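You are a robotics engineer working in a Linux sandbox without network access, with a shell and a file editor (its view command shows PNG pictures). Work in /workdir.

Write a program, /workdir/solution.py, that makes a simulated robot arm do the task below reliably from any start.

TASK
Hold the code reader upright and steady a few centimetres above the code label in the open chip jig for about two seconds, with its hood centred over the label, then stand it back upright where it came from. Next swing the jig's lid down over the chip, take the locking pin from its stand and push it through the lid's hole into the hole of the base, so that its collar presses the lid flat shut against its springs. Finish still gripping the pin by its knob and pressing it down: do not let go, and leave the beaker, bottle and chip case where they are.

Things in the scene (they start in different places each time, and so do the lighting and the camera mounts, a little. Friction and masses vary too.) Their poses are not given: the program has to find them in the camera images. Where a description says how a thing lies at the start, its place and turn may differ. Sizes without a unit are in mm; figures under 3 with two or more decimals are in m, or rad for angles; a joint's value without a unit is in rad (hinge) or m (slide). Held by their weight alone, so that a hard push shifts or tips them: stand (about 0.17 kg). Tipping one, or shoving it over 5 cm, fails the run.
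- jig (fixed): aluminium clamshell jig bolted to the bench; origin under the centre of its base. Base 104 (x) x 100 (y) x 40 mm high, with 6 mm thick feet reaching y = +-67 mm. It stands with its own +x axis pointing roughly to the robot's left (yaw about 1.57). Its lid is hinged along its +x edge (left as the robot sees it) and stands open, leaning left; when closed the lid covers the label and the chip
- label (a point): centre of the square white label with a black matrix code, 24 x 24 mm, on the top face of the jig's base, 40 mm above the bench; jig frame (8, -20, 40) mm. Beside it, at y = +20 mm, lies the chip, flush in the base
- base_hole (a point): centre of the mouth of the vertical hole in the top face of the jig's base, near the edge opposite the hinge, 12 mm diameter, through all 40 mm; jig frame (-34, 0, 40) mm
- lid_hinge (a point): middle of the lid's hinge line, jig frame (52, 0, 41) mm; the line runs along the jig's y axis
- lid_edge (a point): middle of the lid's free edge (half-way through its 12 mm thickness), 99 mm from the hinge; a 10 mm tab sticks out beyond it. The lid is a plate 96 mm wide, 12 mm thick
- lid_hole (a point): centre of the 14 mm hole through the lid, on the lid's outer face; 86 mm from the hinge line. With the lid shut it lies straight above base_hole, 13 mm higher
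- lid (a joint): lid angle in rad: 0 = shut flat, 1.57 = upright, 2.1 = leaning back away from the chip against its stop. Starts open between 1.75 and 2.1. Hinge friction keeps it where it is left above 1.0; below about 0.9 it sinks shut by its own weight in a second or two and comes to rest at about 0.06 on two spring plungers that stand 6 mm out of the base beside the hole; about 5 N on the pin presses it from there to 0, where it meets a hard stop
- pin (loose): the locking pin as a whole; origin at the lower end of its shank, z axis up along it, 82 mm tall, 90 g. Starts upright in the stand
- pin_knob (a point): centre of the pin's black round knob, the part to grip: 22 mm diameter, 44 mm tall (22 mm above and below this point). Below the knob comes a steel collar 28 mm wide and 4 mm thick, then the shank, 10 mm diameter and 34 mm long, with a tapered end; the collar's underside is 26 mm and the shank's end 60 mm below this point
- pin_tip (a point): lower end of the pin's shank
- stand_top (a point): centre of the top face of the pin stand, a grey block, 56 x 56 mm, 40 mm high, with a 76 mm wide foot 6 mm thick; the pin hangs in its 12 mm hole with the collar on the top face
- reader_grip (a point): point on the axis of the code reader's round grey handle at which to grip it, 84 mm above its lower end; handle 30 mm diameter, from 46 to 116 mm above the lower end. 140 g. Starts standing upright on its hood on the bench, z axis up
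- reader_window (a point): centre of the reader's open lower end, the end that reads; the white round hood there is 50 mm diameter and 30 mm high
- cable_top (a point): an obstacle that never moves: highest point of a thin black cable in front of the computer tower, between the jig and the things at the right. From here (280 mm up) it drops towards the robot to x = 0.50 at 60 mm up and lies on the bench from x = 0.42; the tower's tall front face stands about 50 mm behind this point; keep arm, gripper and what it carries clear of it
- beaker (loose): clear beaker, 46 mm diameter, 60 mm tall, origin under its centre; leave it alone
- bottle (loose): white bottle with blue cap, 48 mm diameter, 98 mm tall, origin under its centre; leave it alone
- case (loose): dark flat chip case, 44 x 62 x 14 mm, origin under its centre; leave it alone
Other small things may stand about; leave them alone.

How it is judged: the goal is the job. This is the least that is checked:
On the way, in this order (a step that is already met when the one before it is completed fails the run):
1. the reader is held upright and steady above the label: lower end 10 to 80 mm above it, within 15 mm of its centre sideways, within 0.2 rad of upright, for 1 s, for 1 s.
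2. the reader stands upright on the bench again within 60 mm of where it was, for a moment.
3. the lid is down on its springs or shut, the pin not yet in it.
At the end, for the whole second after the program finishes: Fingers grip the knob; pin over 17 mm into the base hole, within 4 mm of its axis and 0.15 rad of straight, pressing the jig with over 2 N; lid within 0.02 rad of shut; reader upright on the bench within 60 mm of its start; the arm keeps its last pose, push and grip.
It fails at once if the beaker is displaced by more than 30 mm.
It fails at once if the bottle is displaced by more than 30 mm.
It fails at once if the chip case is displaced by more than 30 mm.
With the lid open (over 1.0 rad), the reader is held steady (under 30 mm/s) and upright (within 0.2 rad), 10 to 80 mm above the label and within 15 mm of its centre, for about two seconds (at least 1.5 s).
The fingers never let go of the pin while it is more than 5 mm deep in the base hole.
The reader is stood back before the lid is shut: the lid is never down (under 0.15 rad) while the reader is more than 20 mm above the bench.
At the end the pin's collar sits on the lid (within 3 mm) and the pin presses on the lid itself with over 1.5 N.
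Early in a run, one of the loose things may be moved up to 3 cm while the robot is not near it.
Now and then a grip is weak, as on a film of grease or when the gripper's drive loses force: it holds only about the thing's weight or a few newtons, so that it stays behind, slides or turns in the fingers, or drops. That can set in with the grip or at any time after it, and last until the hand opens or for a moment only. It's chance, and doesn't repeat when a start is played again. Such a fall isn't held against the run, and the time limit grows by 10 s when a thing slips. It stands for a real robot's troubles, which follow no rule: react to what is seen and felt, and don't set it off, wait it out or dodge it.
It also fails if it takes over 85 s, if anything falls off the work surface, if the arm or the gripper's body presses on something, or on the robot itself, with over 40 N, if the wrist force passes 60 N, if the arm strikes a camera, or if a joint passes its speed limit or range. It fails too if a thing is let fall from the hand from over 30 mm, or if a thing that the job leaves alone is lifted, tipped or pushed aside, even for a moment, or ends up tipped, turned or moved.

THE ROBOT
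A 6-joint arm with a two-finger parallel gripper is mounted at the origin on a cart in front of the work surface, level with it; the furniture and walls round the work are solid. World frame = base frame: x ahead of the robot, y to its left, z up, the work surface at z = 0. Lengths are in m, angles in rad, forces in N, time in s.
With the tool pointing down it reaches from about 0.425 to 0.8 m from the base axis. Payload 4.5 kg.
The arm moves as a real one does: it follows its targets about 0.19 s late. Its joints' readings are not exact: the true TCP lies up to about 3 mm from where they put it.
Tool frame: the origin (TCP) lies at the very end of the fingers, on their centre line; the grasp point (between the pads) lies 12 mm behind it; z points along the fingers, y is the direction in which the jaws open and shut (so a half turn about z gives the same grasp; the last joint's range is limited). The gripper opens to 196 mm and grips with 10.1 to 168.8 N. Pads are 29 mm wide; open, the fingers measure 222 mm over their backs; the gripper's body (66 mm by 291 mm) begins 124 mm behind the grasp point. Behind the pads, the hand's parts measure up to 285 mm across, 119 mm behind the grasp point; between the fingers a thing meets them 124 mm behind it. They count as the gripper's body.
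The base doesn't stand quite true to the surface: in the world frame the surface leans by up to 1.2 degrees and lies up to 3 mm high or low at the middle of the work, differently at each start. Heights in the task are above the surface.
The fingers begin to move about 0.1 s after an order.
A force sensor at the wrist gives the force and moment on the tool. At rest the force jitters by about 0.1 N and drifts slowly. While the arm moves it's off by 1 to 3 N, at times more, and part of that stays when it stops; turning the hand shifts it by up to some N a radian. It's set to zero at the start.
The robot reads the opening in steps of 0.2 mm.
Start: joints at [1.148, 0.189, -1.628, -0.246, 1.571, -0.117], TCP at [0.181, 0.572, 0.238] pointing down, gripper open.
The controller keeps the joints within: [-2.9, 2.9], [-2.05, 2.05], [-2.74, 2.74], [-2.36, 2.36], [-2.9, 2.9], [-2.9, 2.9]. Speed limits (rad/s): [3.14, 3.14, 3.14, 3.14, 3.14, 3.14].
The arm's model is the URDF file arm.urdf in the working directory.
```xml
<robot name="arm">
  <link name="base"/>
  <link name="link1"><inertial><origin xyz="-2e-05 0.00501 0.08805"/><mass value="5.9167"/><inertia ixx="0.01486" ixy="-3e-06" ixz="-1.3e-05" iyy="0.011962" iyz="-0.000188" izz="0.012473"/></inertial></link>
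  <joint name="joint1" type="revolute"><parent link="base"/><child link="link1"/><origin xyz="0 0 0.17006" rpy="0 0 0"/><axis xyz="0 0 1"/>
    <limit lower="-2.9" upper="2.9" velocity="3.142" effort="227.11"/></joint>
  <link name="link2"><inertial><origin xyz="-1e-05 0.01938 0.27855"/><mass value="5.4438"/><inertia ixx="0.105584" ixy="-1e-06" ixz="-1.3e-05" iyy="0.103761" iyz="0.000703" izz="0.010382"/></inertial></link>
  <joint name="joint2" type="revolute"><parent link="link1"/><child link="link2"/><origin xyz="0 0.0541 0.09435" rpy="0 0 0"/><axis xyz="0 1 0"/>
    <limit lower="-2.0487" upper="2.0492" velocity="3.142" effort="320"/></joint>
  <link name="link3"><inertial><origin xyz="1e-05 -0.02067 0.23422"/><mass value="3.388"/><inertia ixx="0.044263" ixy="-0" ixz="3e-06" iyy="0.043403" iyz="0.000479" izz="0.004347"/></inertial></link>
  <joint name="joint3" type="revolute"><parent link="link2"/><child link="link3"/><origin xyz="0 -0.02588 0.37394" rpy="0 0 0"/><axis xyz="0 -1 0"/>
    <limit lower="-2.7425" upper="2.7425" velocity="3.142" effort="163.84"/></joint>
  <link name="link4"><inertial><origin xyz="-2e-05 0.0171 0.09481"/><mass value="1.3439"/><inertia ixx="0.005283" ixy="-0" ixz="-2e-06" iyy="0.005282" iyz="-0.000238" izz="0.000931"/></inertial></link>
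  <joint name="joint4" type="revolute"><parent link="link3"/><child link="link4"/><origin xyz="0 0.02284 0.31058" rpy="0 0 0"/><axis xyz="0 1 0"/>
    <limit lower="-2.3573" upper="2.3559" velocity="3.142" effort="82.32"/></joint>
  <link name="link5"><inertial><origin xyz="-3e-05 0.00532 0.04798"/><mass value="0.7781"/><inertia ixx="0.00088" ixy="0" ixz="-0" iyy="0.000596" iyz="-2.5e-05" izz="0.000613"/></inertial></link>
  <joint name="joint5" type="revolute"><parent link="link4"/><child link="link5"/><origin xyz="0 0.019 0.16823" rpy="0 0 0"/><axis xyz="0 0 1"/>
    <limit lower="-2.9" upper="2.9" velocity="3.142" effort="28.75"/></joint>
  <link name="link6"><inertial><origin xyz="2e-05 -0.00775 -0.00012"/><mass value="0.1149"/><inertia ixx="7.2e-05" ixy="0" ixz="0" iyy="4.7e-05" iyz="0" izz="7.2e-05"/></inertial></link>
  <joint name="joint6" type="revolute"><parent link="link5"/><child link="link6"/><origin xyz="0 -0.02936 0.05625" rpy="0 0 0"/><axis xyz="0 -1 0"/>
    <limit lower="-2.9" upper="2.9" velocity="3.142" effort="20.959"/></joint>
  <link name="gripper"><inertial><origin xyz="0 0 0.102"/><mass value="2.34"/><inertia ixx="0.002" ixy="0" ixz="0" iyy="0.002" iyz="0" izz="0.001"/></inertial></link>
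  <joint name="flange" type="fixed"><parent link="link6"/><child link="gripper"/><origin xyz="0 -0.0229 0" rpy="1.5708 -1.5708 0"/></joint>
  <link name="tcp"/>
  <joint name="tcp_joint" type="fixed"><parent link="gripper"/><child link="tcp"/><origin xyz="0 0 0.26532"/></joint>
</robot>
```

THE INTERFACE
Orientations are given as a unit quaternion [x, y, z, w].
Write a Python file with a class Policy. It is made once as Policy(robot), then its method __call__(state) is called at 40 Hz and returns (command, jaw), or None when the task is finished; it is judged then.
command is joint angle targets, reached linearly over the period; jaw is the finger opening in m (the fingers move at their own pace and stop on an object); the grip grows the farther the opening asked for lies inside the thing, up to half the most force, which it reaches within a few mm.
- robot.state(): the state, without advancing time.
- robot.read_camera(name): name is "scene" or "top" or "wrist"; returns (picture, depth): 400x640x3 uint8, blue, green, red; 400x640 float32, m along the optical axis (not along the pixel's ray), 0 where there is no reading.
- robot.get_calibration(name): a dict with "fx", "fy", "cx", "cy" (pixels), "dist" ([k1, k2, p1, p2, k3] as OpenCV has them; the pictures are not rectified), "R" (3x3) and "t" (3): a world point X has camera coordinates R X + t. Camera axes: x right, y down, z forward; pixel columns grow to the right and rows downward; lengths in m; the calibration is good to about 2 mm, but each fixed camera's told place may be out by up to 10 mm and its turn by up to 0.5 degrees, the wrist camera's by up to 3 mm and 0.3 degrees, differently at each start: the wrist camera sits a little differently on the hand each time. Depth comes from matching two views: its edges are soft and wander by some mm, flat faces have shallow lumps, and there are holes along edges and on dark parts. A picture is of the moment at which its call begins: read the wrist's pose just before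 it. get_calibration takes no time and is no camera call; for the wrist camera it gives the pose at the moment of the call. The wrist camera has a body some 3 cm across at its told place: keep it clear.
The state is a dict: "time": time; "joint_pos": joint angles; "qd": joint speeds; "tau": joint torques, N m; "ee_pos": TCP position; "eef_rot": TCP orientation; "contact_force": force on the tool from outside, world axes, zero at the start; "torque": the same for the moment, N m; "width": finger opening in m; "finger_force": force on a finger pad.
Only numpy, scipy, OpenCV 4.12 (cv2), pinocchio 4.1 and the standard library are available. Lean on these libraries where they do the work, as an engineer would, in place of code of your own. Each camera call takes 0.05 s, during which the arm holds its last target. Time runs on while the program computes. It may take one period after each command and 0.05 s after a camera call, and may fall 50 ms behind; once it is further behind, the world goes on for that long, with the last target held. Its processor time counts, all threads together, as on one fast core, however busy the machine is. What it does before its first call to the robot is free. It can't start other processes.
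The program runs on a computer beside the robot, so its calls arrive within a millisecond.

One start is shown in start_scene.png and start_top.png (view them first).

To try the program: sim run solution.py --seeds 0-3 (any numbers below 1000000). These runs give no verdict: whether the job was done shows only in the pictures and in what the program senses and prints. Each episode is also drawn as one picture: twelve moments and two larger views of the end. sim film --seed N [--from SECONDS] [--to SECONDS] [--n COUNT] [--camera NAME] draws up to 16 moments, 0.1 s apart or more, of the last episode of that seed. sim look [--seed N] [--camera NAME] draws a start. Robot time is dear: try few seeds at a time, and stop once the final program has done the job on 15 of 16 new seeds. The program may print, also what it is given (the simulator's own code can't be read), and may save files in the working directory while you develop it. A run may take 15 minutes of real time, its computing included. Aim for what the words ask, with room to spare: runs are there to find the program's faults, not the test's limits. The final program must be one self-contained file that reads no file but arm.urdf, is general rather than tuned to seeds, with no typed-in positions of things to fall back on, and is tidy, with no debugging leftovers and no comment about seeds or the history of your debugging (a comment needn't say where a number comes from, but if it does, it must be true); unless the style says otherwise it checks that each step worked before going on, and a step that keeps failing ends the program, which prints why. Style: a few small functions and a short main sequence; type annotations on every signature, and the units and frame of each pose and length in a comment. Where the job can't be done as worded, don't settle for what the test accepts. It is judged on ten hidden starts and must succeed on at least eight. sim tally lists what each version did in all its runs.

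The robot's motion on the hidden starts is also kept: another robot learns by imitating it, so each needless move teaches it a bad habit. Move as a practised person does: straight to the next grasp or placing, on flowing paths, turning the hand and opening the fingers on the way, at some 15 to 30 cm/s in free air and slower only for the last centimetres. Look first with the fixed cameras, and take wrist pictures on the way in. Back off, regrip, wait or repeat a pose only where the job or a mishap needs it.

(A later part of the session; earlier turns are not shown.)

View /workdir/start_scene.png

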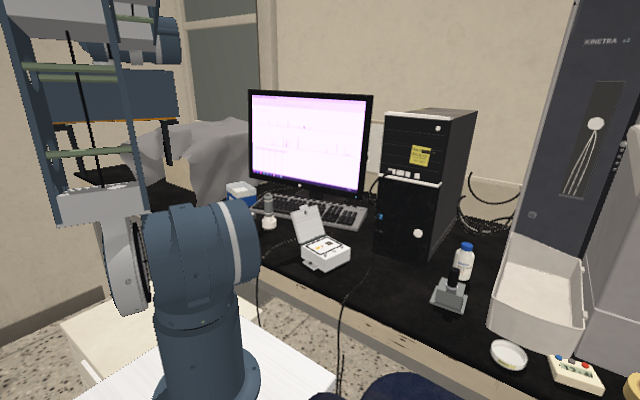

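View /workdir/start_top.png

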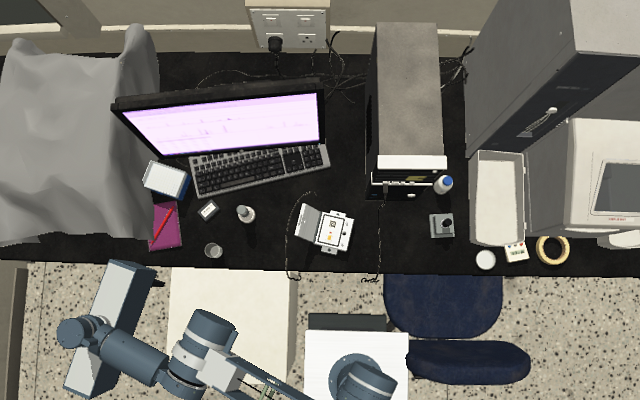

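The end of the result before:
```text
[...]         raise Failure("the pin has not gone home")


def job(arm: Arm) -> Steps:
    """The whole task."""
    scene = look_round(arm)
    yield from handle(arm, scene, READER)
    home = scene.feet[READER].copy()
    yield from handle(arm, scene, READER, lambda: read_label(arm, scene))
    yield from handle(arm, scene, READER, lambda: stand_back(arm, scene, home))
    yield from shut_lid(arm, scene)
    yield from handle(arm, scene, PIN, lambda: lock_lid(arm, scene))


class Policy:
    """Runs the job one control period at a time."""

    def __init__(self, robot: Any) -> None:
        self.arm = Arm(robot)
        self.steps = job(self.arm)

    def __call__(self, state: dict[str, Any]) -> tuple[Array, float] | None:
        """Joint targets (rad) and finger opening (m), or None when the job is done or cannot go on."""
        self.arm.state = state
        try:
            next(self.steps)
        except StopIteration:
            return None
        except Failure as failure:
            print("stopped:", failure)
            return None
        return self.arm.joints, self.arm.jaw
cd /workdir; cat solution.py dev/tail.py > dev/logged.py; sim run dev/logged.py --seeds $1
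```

```bash
cd /workdir && md5sum solution.py && sim run solution.py --seeds 200-203
```

```text
e9fb3820b36d011a51ef0a0bfdc25b28  solution.py
seed 200: ran (23.72 s, 0.23 s of it while the program computed)
  peaks (forces smoothed over 0.04 s; joint_speed as a share of its limit): {'wrist_N': 28.31, 'joint_speed': 0.33}
seed 201: ran (23.7 s, 0.25 s of it while the program computed)
  peaks (forces smoothed over 0.04 s; joint_speed as a share of its limit): {'wrist_N': 28.15, 'joint_speed': 0.46}
seed 202: ran (29.78 s, 0.21 s of it while the program computed)
  peaks (forces smoothed over 0.04 s; joint_speed as a share of its limit): {'wrist_N': 27.74, 'joint_speed': 0.27}
seed 203: ran (24.53 s, 0.38 s of it while the program computed)
  peaks (forces smoothed over 0.04 s; joint_speed as a share of its limit): {'wrist_N': 27.1, 'joint_speed': 0.32}
seed 200 drawn, picture: /workdir/pics/film_81_200.png
seed 201 drawn, picture: /workdir/pics/film_81_201.png
seed 202 drawn, picture: /workdir/pics/film_81_202.png
seed 203 drawn, picture: /workdir/pics/film_81_203.png
4 run
```

View /workdir/pics/film_81_200.png

View /workdir/pics/film_81_202.png

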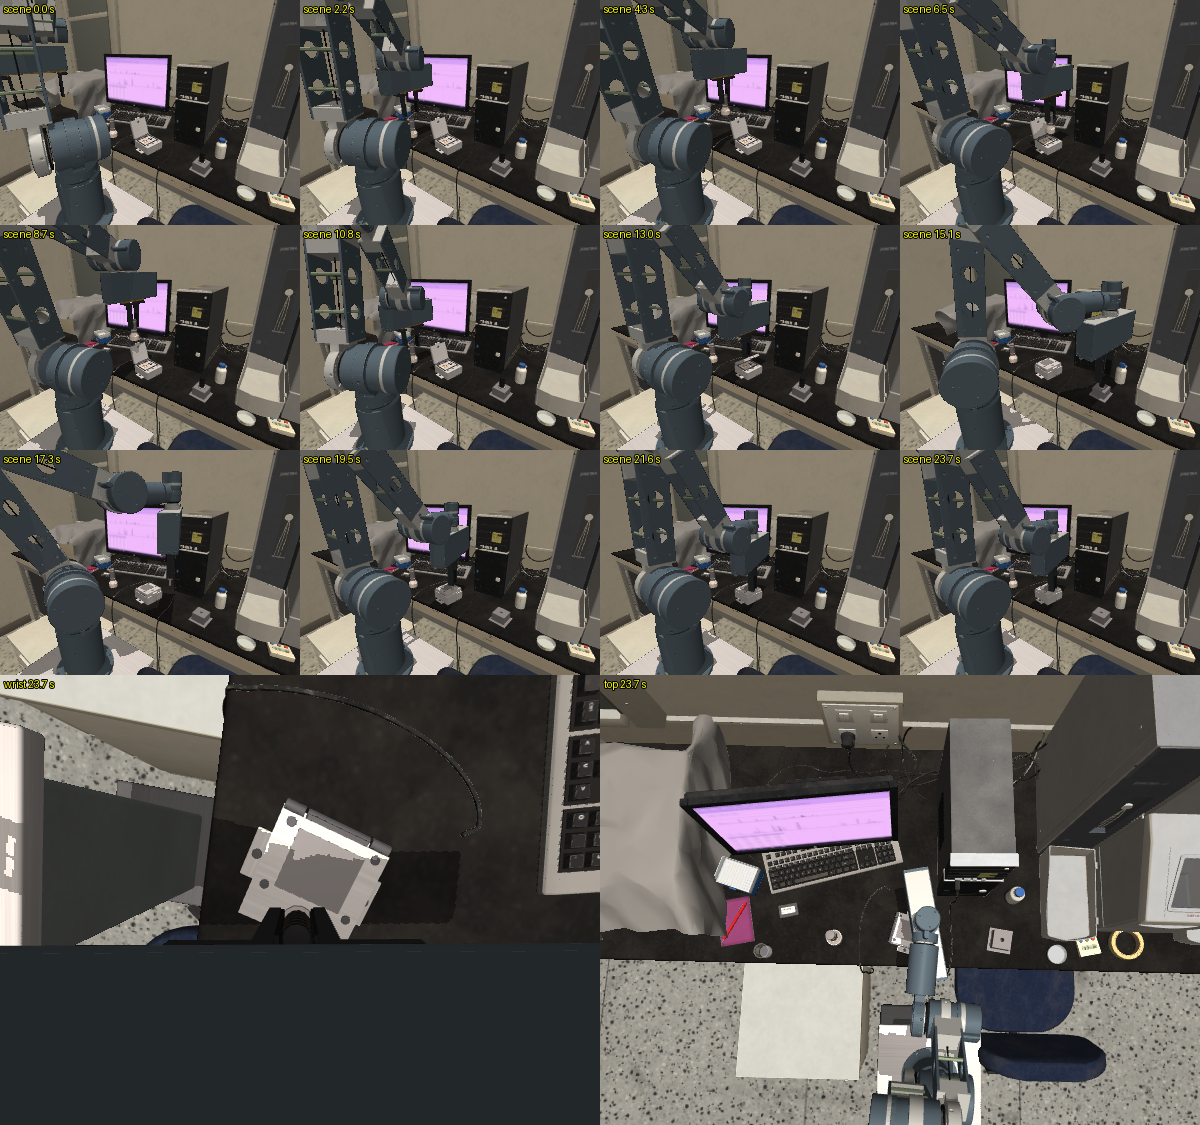

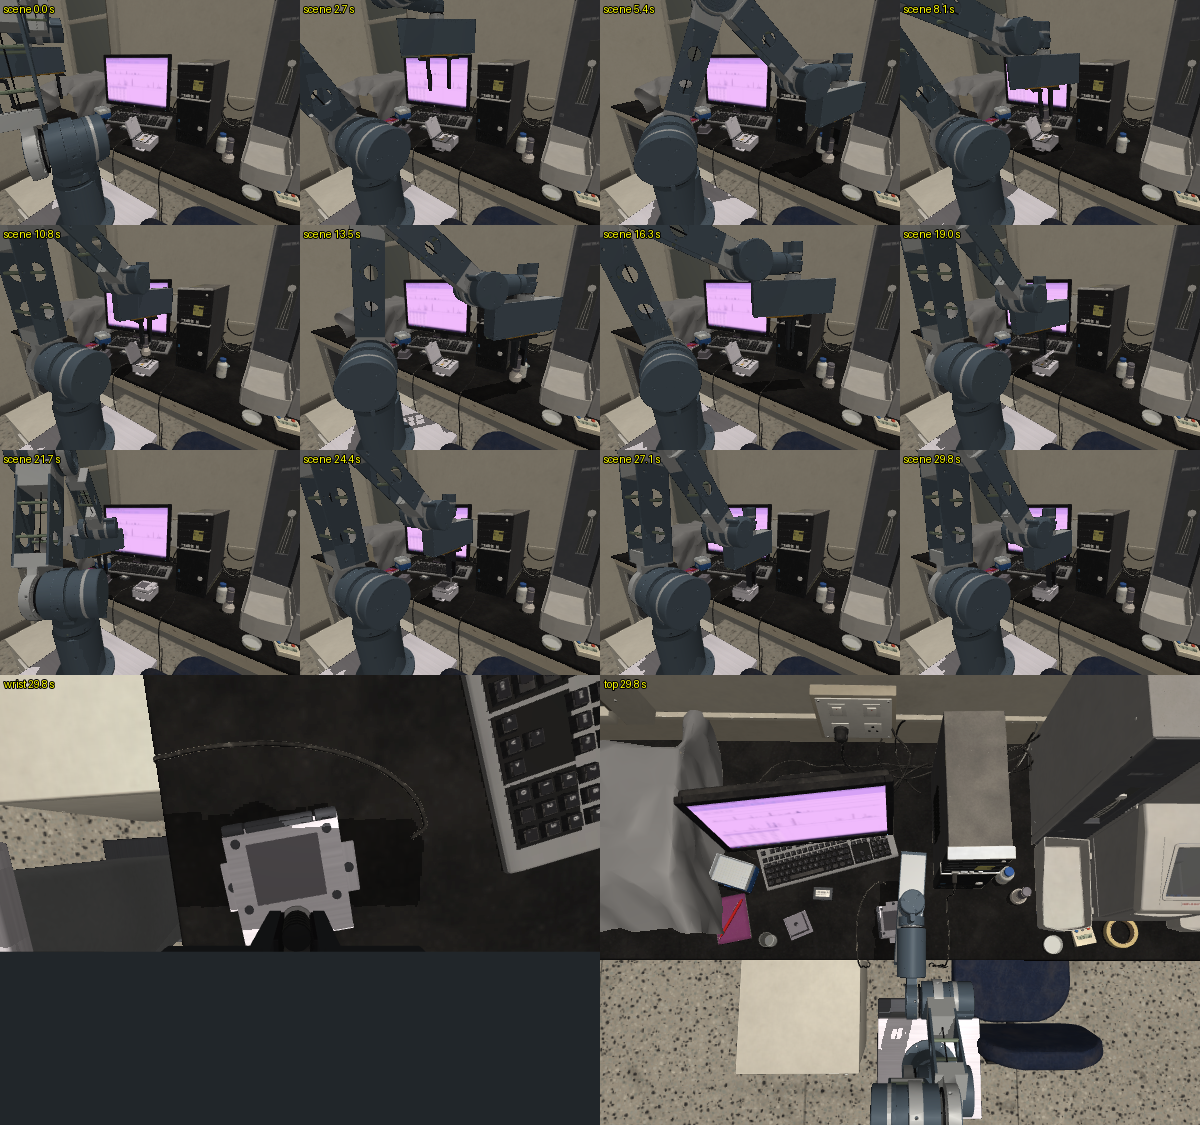

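```bash
cd /workdir && sim film --seed 202 --from 8.2 --to 11.8 --n 6 --camera wrist; sim film --seed 200 --from 5.0 --to 8.2 --n 6 --camera wrist
```

```text
picture: /workdir/pics/part_4_202.png
picture: /workdir/pics/part_5_200.png
```

View /workdir/pics/part_4_202.png

View /workdir/pics/part_5_200.png

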